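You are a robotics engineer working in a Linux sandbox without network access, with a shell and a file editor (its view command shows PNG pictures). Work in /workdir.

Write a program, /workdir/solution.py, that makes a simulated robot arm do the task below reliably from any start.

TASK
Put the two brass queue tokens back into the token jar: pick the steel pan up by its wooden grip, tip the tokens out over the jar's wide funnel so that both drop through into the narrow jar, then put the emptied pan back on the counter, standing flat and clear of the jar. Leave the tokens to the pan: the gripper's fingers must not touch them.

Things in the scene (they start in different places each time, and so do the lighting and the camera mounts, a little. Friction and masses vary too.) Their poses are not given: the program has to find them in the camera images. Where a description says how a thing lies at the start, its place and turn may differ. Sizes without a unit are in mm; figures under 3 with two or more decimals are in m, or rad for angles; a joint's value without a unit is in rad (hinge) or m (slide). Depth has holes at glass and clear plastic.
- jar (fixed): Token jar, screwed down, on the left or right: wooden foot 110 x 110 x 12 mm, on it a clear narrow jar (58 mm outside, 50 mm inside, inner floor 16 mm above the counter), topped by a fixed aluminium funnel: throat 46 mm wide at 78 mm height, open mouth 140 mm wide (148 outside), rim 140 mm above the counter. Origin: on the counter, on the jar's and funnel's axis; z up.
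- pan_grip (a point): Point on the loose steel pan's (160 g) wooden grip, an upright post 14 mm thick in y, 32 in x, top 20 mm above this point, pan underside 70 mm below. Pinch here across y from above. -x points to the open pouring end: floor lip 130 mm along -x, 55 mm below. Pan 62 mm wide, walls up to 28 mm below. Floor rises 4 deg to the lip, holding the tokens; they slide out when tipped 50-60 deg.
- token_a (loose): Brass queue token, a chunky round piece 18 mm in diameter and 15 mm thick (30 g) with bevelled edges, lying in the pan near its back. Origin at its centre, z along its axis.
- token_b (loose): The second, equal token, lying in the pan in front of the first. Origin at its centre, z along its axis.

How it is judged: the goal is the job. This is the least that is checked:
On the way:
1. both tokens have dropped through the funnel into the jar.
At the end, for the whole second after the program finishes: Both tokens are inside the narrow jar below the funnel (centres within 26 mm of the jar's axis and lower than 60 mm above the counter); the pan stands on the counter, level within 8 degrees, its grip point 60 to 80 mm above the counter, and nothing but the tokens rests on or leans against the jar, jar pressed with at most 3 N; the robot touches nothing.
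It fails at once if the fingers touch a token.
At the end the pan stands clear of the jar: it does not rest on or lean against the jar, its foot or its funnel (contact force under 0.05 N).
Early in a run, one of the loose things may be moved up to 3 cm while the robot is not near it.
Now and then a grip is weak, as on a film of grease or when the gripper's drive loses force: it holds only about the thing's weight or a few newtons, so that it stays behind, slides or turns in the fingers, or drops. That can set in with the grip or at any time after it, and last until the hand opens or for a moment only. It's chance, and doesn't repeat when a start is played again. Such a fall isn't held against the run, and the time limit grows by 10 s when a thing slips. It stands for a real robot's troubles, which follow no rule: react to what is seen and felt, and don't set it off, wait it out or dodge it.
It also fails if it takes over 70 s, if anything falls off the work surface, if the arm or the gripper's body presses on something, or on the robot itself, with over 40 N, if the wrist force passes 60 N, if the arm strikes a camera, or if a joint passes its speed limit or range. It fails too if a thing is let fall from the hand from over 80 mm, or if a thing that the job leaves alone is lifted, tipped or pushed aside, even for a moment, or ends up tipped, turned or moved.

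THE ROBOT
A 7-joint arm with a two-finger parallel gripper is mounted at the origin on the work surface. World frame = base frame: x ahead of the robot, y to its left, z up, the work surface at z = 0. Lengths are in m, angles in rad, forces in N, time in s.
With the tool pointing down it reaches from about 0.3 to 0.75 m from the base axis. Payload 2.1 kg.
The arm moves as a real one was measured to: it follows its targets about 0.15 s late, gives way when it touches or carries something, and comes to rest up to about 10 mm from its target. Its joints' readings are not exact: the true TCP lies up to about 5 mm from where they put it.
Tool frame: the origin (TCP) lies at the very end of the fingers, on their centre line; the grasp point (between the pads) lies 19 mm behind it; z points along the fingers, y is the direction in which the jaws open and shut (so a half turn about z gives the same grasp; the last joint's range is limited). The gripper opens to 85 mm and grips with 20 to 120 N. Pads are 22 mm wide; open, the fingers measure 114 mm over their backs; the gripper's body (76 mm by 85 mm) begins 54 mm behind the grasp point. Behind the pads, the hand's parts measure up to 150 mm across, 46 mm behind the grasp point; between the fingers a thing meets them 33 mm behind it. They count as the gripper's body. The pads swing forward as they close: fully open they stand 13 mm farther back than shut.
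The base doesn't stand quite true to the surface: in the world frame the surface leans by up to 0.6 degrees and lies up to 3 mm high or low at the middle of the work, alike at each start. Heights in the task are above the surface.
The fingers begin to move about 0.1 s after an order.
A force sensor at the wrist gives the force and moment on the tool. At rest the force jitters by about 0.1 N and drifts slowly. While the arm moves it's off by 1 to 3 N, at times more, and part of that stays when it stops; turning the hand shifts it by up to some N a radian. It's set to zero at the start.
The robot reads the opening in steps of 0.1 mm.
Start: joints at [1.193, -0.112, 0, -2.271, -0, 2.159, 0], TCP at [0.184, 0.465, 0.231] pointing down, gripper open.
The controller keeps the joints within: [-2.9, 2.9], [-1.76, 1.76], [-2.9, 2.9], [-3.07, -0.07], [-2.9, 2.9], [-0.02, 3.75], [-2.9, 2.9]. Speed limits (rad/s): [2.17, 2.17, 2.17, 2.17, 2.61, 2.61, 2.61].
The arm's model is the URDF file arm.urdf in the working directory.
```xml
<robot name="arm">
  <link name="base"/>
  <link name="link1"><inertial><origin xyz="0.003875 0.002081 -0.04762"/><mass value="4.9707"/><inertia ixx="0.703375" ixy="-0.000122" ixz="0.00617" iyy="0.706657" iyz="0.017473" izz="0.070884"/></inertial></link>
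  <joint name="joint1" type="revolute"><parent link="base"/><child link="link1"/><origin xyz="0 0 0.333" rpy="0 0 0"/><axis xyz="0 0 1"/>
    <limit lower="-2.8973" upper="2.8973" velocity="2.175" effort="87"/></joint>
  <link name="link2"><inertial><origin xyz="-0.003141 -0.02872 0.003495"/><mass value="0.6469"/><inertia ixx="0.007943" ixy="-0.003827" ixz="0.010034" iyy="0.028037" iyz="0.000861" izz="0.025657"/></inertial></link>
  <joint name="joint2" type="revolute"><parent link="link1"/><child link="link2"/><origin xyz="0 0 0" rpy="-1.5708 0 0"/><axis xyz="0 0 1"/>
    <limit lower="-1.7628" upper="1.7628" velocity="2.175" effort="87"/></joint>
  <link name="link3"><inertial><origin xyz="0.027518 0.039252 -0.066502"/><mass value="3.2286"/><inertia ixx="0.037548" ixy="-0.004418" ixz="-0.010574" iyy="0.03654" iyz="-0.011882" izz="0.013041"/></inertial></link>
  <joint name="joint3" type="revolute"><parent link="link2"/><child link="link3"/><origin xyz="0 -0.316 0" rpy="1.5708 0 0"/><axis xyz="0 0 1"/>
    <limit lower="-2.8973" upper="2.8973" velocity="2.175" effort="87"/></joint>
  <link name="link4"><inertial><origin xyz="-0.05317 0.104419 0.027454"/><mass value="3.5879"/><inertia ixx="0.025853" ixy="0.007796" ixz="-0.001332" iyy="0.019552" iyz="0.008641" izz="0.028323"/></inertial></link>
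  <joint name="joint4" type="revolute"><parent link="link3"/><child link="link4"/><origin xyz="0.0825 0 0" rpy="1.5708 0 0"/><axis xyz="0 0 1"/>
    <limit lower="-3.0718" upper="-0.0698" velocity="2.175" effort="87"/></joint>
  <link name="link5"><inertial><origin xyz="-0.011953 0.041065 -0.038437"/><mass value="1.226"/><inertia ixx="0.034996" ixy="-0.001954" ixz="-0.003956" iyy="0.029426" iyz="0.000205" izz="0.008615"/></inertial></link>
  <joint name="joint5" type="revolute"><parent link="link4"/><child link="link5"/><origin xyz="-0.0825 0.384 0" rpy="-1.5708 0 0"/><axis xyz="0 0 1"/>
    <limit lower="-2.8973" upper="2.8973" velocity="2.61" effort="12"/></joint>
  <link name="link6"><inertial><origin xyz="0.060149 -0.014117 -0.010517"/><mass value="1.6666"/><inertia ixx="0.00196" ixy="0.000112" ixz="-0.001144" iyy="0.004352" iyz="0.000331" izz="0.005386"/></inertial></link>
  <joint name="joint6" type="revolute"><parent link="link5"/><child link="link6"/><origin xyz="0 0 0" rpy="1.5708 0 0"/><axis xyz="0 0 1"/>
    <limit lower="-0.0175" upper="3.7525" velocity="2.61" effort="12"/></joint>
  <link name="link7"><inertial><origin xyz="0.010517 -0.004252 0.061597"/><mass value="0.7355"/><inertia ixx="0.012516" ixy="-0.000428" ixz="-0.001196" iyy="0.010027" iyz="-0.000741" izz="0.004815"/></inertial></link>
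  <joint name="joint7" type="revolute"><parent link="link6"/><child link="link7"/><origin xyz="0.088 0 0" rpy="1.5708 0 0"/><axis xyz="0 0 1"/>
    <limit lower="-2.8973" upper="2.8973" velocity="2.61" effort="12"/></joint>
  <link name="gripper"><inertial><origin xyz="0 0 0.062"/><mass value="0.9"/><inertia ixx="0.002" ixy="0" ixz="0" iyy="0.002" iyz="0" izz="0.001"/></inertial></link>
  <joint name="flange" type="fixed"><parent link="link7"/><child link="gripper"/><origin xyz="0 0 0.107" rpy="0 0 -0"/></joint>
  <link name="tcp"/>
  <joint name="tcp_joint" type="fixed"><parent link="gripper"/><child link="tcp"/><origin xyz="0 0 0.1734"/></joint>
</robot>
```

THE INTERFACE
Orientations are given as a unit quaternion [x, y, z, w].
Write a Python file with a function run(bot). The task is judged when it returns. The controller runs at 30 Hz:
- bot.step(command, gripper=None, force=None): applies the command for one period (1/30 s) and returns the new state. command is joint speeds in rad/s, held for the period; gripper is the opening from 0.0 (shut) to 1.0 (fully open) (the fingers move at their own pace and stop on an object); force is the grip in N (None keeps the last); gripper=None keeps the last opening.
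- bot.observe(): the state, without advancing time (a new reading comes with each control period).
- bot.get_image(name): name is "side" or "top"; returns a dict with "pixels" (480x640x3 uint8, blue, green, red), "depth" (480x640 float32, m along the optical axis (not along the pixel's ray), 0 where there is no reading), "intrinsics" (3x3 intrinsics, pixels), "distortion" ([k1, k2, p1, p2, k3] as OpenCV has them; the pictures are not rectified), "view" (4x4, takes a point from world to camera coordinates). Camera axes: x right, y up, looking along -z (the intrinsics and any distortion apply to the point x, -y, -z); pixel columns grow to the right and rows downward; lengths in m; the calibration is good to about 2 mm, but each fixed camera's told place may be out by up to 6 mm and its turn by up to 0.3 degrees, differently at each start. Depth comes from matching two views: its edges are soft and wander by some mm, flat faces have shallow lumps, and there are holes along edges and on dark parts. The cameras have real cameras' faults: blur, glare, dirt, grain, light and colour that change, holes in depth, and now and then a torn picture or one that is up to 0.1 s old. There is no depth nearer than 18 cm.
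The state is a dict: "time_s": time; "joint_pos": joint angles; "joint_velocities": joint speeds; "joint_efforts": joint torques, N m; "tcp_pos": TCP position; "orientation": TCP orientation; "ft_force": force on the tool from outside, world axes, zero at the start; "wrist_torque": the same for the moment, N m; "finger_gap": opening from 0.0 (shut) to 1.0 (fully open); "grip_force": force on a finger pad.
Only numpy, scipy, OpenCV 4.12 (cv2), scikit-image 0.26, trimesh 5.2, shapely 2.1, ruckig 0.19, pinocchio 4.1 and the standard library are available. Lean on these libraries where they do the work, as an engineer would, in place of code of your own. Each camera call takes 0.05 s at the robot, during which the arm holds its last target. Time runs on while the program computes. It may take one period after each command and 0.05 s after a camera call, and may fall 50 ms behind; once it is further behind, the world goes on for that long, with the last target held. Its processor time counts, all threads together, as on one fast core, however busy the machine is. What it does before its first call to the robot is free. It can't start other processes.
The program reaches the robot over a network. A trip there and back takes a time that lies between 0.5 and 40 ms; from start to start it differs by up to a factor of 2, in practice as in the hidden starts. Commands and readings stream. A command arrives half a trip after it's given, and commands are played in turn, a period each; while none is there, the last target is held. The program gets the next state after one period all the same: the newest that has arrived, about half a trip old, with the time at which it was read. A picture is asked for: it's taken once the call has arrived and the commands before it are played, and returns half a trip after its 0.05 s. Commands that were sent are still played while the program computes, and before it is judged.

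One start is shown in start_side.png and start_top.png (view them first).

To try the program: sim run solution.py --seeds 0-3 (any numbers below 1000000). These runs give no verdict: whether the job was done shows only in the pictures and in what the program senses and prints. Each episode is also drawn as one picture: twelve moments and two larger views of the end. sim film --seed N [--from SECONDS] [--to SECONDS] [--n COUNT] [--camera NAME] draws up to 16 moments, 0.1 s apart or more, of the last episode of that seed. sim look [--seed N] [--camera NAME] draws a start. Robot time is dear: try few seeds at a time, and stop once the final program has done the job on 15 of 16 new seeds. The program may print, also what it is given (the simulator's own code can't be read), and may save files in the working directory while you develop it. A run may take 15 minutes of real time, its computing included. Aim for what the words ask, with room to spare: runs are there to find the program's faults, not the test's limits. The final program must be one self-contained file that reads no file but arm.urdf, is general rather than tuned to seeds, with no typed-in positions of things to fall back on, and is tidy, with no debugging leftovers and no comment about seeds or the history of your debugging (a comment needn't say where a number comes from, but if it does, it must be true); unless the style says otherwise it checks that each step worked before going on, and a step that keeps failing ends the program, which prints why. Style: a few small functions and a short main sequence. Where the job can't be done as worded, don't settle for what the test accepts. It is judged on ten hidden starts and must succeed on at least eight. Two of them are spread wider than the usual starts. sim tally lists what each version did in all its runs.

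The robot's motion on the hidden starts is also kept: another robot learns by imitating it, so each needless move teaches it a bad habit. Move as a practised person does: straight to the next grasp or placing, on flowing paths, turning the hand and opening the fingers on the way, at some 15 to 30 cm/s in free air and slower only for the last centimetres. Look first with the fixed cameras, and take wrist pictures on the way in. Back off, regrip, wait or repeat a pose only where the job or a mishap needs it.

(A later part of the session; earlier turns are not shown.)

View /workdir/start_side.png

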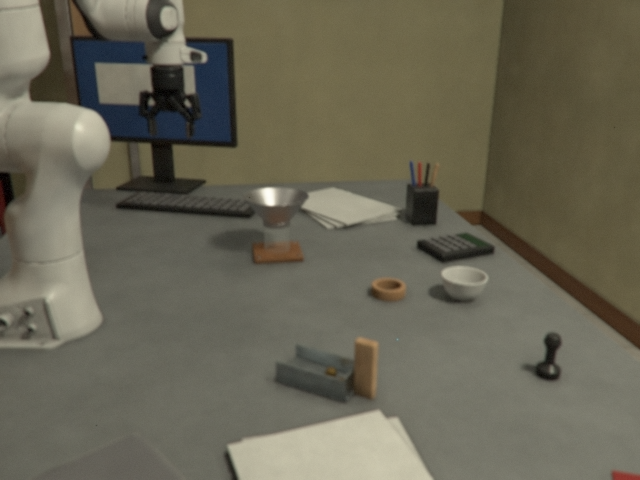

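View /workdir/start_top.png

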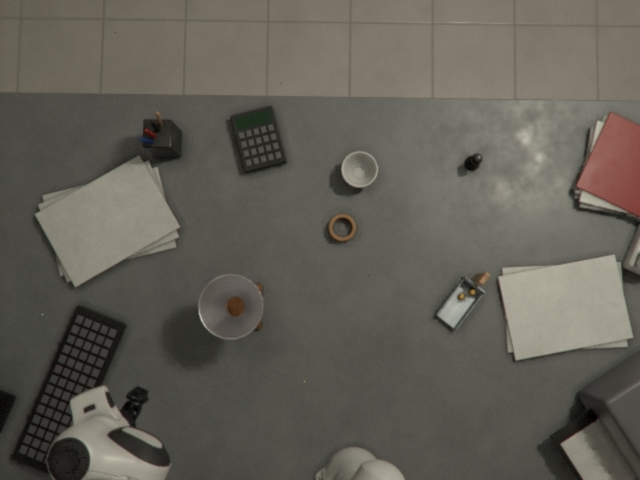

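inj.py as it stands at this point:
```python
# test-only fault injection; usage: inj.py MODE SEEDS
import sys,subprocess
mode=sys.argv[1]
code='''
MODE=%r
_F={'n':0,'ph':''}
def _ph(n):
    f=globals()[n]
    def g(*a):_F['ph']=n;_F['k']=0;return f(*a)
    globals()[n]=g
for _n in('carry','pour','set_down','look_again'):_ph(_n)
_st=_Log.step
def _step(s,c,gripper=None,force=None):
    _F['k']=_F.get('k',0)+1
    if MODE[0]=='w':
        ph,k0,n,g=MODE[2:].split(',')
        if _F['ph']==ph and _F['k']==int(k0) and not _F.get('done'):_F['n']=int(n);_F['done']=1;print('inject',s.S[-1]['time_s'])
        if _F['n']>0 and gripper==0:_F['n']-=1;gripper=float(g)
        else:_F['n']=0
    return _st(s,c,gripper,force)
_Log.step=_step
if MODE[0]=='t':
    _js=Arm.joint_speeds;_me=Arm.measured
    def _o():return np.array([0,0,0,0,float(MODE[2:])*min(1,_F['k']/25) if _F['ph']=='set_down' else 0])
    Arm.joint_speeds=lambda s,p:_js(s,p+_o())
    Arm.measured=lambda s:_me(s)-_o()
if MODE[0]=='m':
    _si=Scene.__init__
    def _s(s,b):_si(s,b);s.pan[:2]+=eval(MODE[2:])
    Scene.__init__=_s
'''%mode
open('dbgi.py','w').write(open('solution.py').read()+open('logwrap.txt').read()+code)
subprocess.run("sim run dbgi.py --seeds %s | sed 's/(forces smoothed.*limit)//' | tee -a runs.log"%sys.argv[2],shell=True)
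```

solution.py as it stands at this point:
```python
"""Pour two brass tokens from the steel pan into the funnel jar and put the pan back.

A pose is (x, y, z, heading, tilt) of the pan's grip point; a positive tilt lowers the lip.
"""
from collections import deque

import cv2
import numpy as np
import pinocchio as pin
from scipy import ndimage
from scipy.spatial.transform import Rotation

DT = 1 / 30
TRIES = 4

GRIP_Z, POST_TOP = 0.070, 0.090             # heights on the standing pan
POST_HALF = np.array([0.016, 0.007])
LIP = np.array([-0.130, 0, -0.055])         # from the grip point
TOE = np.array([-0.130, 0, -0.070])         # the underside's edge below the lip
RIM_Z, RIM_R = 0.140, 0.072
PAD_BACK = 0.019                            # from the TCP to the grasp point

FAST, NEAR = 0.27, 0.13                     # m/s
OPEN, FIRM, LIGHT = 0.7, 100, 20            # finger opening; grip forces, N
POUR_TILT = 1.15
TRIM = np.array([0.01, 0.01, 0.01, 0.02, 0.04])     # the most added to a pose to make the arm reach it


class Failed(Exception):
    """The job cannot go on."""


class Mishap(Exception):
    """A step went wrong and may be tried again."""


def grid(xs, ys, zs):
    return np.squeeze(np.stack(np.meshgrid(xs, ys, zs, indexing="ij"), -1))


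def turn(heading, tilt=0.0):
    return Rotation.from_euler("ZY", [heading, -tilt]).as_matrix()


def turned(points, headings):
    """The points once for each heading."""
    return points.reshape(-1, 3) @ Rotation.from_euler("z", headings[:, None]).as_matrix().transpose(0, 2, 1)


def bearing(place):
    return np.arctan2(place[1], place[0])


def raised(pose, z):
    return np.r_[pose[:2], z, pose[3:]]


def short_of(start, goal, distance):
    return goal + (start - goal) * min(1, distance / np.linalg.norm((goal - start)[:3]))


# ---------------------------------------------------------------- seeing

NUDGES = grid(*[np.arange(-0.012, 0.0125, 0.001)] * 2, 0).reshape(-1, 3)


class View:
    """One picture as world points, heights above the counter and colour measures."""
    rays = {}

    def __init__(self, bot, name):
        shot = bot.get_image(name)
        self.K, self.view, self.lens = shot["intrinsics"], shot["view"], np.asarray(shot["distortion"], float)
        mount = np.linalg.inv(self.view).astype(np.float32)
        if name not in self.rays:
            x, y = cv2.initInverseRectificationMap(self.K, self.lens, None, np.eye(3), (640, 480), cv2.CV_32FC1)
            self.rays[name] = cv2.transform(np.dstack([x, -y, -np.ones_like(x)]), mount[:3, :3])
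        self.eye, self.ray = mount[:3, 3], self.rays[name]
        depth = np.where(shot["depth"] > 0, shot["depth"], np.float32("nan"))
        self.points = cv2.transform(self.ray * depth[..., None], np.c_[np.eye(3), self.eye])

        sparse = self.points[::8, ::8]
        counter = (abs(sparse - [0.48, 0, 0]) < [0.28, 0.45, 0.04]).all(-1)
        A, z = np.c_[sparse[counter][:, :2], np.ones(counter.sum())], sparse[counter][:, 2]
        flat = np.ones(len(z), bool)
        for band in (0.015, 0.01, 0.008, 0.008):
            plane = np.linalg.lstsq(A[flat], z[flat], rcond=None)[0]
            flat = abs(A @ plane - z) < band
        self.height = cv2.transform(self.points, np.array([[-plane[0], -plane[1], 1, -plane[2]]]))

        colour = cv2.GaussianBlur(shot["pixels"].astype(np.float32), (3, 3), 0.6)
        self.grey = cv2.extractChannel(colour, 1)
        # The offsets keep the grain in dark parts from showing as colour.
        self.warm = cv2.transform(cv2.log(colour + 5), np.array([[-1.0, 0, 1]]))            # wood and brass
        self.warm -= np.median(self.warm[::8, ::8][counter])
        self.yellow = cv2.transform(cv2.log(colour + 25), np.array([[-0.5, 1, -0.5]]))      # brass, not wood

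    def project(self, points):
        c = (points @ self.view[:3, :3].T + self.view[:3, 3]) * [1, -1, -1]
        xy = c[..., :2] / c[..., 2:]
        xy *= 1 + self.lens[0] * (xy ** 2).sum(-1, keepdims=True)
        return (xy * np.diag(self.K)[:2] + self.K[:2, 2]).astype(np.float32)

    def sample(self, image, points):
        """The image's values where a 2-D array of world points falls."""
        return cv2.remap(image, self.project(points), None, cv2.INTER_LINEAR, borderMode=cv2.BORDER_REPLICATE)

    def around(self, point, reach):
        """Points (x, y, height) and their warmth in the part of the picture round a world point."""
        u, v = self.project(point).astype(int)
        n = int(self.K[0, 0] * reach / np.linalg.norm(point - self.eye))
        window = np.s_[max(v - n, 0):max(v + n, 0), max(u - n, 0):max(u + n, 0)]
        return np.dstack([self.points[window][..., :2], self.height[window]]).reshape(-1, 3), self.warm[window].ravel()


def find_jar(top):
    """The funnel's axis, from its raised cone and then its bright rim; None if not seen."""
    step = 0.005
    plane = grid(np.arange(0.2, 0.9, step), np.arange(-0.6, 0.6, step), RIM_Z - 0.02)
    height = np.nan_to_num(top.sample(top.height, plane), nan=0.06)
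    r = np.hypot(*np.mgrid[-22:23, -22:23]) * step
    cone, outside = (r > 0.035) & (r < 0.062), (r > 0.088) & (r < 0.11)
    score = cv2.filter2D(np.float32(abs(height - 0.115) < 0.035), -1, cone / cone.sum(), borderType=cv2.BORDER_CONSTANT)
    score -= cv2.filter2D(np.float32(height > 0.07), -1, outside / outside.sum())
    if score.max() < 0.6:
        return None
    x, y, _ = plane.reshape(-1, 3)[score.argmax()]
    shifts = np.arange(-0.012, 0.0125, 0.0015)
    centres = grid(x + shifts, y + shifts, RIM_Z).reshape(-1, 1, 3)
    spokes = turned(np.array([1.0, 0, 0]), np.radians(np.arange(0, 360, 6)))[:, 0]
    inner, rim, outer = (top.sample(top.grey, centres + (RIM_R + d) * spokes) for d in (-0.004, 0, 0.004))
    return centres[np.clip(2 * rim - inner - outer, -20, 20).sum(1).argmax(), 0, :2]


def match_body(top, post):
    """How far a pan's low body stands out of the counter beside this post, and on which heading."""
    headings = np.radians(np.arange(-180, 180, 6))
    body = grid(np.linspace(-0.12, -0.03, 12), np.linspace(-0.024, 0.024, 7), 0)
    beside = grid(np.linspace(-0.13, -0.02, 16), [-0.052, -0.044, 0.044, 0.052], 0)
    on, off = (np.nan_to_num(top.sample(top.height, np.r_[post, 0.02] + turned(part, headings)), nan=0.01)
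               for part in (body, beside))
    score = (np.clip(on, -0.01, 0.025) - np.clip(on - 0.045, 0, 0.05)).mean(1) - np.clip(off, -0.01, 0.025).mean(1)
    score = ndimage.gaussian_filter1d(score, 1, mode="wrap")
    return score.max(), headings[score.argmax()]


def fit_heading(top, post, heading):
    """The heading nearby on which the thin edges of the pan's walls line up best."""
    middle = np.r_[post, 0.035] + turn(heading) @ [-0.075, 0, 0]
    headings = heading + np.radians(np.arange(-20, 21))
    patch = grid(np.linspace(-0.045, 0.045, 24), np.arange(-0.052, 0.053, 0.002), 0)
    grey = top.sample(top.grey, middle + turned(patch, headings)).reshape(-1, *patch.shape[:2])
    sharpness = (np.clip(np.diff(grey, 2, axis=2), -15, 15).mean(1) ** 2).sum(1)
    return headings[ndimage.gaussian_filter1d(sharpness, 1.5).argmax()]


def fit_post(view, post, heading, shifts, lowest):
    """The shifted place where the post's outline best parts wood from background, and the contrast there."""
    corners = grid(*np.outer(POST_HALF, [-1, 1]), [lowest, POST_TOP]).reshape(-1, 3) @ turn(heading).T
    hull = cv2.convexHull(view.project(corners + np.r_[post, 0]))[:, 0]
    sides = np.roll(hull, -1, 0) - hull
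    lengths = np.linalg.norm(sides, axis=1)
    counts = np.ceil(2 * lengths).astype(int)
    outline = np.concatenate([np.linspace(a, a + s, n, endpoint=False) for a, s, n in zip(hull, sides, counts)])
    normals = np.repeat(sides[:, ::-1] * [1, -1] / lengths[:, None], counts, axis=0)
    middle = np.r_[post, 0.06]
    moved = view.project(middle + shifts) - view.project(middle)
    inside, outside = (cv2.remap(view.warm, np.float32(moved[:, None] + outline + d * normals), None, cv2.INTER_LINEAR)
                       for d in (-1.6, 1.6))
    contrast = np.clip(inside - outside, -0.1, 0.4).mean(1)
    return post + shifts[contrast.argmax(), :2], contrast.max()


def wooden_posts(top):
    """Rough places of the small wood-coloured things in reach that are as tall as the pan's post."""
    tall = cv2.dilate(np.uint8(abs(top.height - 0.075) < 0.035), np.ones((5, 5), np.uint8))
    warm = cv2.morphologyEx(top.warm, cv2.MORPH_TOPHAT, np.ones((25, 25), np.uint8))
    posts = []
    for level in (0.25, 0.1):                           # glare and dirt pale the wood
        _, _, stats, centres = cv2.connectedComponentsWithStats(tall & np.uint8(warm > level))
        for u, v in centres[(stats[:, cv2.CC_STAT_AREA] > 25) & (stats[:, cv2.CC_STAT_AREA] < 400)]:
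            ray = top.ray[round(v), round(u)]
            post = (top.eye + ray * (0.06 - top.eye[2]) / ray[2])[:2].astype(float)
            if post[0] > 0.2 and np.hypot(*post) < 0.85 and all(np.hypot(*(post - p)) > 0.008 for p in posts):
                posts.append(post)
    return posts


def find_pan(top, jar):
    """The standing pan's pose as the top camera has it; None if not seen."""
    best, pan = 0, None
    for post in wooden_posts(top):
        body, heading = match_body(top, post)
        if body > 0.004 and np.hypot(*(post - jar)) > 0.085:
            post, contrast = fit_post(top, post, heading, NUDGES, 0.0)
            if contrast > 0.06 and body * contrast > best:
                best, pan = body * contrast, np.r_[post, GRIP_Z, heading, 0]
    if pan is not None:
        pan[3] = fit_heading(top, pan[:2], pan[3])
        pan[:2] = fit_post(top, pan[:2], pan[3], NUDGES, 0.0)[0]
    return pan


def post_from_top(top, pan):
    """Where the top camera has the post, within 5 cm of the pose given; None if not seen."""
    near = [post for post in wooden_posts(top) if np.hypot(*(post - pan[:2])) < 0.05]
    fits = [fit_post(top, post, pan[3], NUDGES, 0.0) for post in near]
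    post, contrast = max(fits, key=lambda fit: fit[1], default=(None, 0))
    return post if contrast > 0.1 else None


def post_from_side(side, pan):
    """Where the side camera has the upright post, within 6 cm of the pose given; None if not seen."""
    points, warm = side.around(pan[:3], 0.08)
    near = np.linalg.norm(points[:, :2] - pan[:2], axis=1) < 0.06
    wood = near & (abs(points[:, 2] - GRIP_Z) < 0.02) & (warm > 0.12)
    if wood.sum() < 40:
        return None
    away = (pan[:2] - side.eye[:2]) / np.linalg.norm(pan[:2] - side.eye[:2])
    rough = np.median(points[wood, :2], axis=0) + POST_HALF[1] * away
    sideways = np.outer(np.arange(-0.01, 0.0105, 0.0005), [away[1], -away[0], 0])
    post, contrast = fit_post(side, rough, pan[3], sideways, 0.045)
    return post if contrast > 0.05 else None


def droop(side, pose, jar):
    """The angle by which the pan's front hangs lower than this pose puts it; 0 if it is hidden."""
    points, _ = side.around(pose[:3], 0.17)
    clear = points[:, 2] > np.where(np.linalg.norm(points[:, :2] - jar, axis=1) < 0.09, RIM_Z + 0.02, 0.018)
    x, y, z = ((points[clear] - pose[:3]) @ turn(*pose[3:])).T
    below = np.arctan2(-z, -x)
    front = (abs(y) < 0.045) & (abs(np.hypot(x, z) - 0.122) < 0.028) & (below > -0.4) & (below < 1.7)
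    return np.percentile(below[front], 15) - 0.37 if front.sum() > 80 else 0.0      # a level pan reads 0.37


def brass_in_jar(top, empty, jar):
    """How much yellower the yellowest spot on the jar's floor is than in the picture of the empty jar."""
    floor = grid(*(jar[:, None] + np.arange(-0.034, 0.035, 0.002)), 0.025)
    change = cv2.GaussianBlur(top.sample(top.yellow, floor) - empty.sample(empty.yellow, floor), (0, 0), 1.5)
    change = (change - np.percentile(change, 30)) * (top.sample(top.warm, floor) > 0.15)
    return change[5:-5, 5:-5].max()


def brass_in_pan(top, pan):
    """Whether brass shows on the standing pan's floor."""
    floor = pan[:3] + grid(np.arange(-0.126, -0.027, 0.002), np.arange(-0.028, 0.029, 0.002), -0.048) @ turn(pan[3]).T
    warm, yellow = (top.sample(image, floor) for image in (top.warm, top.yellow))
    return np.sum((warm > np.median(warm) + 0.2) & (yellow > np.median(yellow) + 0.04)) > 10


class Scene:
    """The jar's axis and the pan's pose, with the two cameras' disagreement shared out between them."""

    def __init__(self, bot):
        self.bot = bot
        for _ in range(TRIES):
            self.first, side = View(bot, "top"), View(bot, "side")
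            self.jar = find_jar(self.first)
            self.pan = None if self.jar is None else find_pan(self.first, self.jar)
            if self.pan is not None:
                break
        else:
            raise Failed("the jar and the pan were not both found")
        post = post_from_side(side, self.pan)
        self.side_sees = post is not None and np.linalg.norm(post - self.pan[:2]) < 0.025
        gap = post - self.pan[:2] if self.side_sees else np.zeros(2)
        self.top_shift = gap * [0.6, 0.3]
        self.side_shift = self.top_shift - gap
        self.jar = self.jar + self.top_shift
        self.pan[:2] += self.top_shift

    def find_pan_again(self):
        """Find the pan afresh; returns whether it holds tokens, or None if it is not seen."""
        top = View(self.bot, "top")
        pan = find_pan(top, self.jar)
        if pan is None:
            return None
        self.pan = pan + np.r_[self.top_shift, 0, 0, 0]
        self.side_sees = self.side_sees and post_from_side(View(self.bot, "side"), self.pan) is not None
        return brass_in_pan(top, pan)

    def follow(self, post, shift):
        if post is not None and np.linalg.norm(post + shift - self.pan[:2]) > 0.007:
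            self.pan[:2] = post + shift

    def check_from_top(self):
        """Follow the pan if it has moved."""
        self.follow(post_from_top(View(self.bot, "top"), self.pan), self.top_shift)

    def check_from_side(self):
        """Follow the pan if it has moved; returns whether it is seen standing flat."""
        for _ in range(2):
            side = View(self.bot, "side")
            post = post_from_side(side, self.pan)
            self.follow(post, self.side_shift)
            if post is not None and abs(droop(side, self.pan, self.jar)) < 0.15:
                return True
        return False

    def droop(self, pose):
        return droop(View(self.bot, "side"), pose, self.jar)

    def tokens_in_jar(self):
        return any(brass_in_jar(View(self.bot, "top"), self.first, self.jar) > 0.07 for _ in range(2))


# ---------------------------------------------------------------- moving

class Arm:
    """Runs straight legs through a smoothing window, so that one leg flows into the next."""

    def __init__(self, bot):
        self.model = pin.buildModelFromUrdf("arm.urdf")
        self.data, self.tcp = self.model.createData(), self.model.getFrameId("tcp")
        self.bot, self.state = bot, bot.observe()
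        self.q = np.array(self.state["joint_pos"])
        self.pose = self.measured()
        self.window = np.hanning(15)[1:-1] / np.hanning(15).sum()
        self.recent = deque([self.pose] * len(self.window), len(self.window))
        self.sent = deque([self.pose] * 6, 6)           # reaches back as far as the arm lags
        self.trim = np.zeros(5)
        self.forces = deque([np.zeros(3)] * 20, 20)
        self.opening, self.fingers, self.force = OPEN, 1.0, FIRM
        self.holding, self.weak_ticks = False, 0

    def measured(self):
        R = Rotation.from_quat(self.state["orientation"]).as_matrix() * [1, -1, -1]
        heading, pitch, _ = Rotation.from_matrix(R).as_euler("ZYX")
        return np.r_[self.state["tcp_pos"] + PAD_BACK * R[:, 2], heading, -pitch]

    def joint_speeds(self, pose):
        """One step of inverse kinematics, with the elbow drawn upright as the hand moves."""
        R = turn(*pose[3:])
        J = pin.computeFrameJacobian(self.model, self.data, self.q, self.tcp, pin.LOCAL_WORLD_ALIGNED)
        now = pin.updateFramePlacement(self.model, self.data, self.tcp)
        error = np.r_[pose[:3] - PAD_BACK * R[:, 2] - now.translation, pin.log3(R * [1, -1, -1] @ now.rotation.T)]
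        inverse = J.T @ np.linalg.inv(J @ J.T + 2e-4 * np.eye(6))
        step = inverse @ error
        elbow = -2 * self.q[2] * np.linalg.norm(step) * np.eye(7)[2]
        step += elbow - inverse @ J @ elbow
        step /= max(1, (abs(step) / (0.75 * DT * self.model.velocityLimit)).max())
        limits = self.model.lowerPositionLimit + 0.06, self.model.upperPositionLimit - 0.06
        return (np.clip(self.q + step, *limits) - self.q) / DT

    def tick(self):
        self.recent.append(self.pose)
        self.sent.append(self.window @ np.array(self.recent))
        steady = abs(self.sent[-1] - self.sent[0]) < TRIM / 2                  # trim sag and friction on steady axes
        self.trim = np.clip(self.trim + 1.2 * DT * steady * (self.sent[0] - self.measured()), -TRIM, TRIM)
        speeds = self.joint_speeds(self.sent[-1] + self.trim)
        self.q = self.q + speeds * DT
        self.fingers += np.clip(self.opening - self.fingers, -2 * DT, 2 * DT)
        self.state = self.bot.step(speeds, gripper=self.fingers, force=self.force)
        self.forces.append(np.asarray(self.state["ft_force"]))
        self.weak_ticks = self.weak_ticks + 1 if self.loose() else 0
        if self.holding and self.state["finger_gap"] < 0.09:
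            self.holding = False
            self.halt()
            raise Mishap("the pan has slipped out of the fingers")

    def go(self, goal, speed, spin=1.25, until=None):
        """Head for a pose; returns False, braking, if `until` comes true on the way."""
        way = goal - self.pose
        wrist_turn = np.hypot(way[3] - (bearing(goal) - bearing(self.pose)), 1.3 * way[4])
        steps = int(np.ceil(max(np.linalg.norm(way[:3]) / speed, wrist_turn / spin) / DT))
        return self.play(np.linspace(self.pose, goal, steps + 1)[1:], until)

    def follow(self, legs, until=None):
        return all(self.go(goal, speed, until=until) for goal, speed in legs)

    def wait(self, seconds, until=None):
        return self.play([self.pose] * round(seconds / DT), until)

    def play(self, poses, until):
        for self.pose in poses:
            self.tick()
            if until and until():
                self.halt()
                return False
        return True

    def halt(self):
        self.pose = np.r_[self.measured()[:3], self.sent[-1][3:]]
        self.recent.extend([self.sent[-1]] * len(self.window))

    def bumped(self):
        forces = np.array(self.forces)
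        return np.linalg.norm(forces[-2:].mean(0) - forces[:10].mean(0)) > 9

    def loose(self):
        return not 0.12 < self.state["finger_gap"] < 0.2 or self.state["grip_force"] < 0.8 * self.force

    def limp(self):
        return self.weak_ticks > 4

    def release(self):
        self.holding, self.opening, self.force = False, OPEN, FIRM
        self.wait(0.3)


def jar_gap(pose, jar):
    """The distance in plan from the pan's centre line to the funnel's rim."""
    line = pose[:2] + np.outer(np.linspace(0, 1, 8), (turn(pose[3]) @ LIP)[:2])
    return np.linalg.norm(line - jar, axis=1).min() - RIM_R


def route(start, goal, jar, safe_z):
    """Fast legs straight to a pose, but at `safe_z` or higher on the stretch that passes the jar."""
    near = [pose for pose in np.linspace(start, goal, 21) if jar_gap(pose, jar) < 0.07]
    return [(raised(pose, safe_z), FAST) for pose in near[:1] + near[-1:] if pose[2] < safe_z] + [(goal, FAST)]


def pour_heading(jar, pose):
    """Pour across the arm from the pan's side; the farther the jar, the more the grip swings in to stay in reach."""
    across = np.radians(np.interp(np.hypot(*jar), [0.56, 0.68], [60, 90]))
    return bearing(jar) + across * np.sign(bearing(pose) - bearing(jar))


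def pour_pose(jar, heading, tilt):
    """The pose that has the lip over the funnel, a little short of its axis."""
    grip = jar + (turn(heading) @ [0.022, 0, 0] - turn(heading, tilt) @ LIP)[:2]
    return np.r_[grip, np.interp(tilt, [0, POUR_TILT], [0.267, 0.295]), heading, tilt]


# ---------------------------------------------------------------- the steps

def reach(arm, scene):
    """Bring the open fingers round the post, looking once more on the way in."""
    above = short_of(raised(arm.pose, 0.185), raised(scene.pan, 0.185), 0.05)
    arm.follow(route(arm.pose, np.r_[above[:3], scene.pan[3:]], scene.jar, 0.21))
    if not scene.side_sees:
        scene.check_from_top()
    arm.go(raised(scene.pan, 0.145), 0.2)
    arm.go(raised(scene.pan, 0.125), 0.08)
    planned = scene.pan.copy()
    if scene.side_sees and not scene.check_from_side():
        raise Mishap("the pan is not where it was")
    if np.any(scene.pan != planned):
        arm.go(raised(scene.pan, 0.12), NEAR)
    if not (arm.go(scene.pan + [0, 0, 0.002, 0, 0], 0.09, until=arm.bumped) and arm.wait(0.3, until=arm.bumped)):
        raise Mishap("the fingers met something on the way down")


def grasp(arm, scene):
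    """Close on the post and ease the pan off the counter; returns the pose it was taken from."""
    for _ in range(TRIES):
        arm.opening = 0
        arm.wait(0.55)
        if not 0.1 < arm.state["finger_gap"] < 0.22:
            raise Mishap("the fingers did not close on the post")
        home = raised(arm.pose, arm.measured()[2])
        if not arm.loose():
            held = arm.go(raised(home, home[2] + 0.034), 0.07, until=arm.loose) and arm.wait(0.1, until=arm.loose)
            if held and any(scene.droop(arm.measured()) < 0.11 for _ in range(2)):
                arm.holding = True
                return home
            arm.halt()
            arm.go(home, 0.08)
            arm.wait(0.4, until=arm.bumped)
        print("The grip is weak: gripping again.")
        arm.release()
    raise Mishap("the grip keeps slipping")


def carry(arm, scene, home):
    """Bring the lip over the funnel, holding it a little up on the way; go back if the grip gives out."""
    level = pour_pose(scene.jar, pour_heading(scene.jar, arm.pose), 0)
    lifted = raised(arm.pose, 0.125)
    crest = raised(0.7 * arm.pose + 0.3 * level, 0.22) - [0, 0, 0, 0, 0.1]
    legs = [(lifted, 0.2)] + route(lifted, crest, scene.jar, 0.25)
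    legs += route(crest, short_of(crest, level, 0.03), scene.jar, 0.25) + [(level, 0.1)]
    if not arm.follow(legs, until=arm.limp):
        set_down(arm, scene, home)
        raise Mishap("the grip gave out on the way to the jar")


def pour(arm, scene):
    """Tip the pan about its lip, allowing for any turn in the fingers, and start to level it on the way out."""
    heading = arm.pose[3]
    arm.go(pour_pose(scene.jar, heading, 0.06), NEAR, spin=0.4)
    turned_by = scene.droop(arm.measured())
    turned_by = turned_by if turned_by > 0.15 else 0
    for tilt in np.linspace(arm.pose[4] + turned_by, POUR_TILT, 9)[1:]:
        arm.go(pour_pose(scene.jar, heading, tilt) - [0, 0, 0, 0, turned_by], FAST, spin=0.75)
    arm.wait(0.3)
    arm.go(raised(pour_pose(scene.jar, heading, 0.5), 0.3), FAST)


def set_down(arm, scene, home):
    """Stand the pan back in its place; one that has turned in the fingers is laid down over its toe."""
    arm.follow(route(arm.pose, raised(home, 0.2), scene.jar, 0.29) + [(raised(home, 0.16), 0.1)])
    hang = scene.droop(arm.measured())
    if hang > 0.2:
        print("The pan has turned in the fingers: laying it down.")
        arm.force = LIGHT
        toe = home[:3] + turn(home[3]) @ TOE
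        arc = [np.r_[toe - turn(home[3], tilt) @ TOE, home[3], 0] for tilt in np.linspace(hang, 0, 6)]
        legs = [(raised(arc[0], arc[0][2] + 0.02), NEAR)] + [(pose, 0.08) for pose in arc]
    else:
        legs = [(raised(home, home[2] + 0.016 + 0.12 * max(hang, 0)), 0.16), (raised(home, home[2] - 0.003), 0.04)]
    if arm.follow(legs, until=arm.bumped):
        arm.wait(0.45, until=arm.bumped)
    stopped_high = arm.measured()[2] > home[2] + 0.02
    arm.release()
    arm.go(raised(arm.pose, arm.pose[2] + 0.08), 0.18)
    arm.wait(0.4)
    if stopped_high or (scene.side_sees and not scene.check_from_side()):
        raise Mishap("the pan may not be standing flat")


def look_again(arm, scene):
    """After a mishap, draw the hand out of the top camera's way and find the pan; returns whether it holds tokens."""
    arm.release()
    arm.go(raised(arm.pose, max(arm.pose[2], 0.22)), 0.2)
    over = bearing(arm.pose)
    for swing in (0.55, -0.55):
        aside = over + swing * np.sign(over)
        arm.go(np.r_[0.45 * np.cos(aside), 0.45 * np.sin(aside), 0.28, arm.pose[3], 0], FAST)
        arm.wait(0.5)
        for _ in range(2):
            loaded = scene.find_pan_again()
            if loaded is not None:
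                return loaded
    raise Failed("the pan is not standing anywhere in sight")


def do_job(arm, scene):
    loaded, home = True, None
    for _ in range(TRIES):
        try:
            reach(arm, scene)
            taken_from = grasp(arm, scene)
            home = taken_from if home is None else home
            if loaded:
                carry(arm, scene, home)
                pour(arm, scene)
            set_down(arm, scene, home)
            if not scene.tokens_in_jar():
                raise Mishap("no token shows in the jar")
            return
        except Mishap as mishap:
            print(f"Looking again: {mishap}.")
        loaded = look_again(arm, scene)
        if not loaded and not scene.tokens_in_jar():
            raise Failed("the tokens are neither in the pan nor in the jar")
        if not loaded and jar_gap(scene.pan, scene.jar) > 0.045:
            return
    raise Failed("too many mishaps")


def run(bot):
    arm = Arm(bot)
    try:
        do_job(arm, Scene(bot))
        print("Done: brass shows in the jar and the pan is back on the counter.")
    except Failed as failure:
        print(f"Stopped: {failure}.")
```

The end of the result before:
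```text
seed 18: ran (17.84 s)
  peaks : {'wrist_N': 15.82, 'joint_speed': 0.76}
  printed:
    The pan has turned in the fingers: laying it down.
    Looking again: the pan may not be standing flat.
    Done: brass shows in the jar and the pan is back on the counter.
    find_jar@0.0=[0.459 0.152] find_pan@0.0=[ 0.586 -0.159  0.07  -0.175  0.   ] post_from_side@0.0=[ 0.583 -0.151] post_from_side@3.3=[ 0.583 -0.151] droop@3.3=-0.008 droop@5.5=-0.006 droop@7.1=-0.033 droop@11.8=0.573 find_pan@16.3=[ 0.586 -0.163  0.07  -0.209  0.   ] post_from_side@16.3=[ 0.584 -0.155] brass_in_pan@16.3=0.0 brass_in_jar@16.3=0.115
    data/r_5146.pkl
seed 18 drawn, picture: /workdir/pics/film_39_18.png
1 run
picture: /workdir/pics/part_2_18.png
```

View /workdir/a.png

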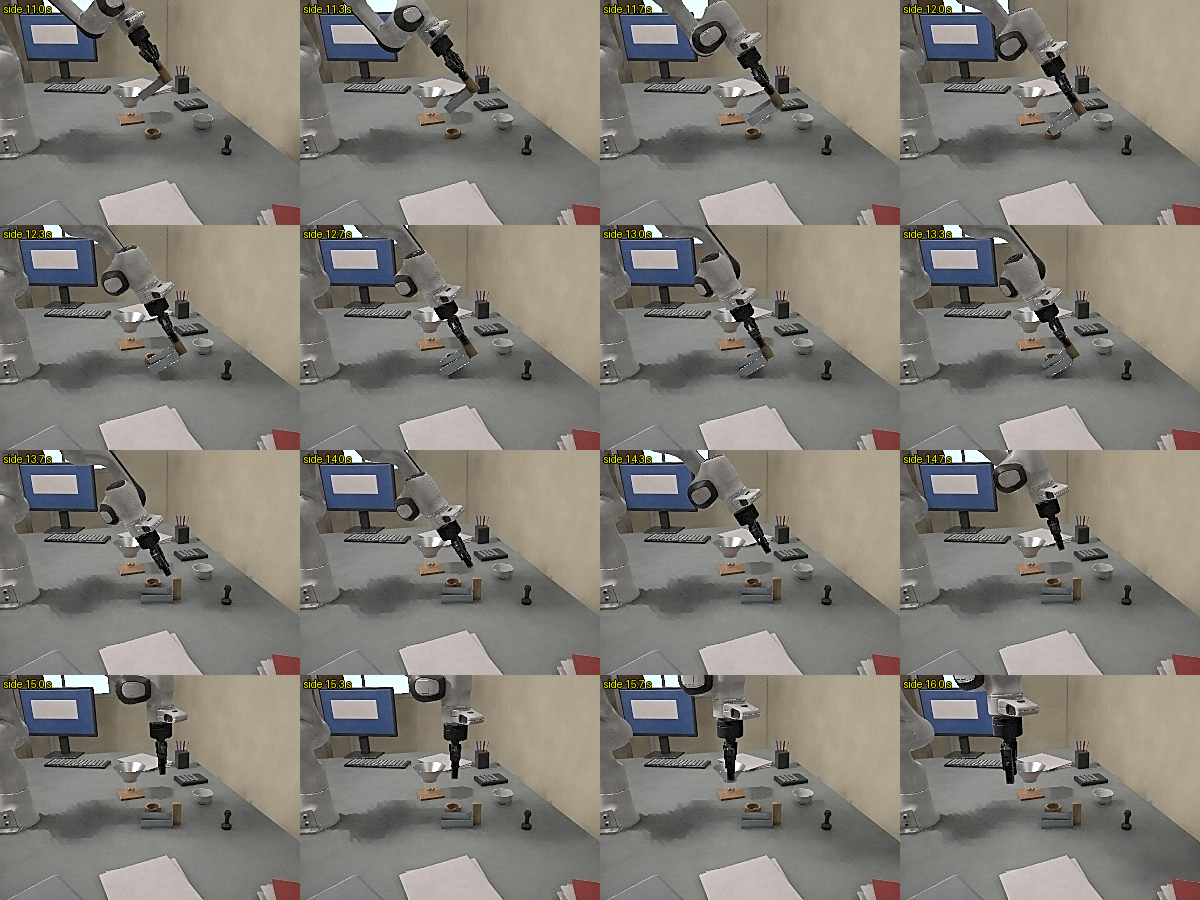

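```bash
cd /workdir; python3 - <<'E'
s=open('solution.py').read()
def rep(a,b):
    global s
    assert s.count(a)==1,a
    s=s.replace(a,b)
i=s.index("    hang = scene.droop");j=s.index("    if arm.follow(legs, until=arm.bumped)")
s=s[:i]+'''    hang = max(scene.droop(arm.measured()), 0)
    place = home - [0, 0, 0.003, 0, hang if hang > 0.15 else 0]
    legs = [(raised(place, home[2] + 0.016 + 0.12 * hang), 0.16), (place, 0.04)]
'''+s[j:]
rep("Stand the pan back in its place; one that has turned in the fingers is laid down over its toe.","Stand the pan back in its place, levelling it first if it has turned or slid in the fingers.")
rep("TOE = np.array([-0.130, 0, -0.070])         # the underside's edge below the lip\n","")
rep("OPEN, FIRM, LIGHT = 0.7, 100, 20            # finger opening; grip forces, N","OPEN, GRIP_FORCE = 0.7, 100                 # share of the full opening; N")
rep("self.opening, self.fingers, self.force = OPEN, 1.0, FIRM","self.opening, self.fingers = OPEN, 1.0")
rep("self.holding, self.opening, self.force = False, OPEN, FIRM","self.holding, self.opening = False, OPEN")
rep("force=self.force)","force=GRIP_FORCE)");rep("0.8 * self.force","0.8 * GRIP_FORCE")
open('solution.py','w').write(s)
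E
python3 inj.py t:0.5 18; grep -n "LIGHT\|TOE\|FIRM\|self.force\b" solution.py
```

```text
seed 18: ran (17.33 s)
  peaks : {'wrist_N': 3.92, 'joint_speed': 0.76}
  printed:
    Done: brass shows in the jar and the pan is back on the counter.
    find_jar@0.0=[0.459 0.152] find_pan@0.0=[ 0.586 -0.159  0.07  -0.175  0.   ] post_from_side@0.0=[ 0.583 -0.151] post_from_side@3.3=[ 0.583 -0.151] droop@3.3=-0.008 droop@5.5=-0.006 droop@7.1=-0.033 droop@11.8=0.475 post_from_side@15.9=[ 0.583 -0.146] droop@15.9=-0.013 brass_in_jar@15.9=0.113
    data/r_5146.pkl
seed 18 drawn, picture: /workdir/pics/film_40_18.png
1 run
```

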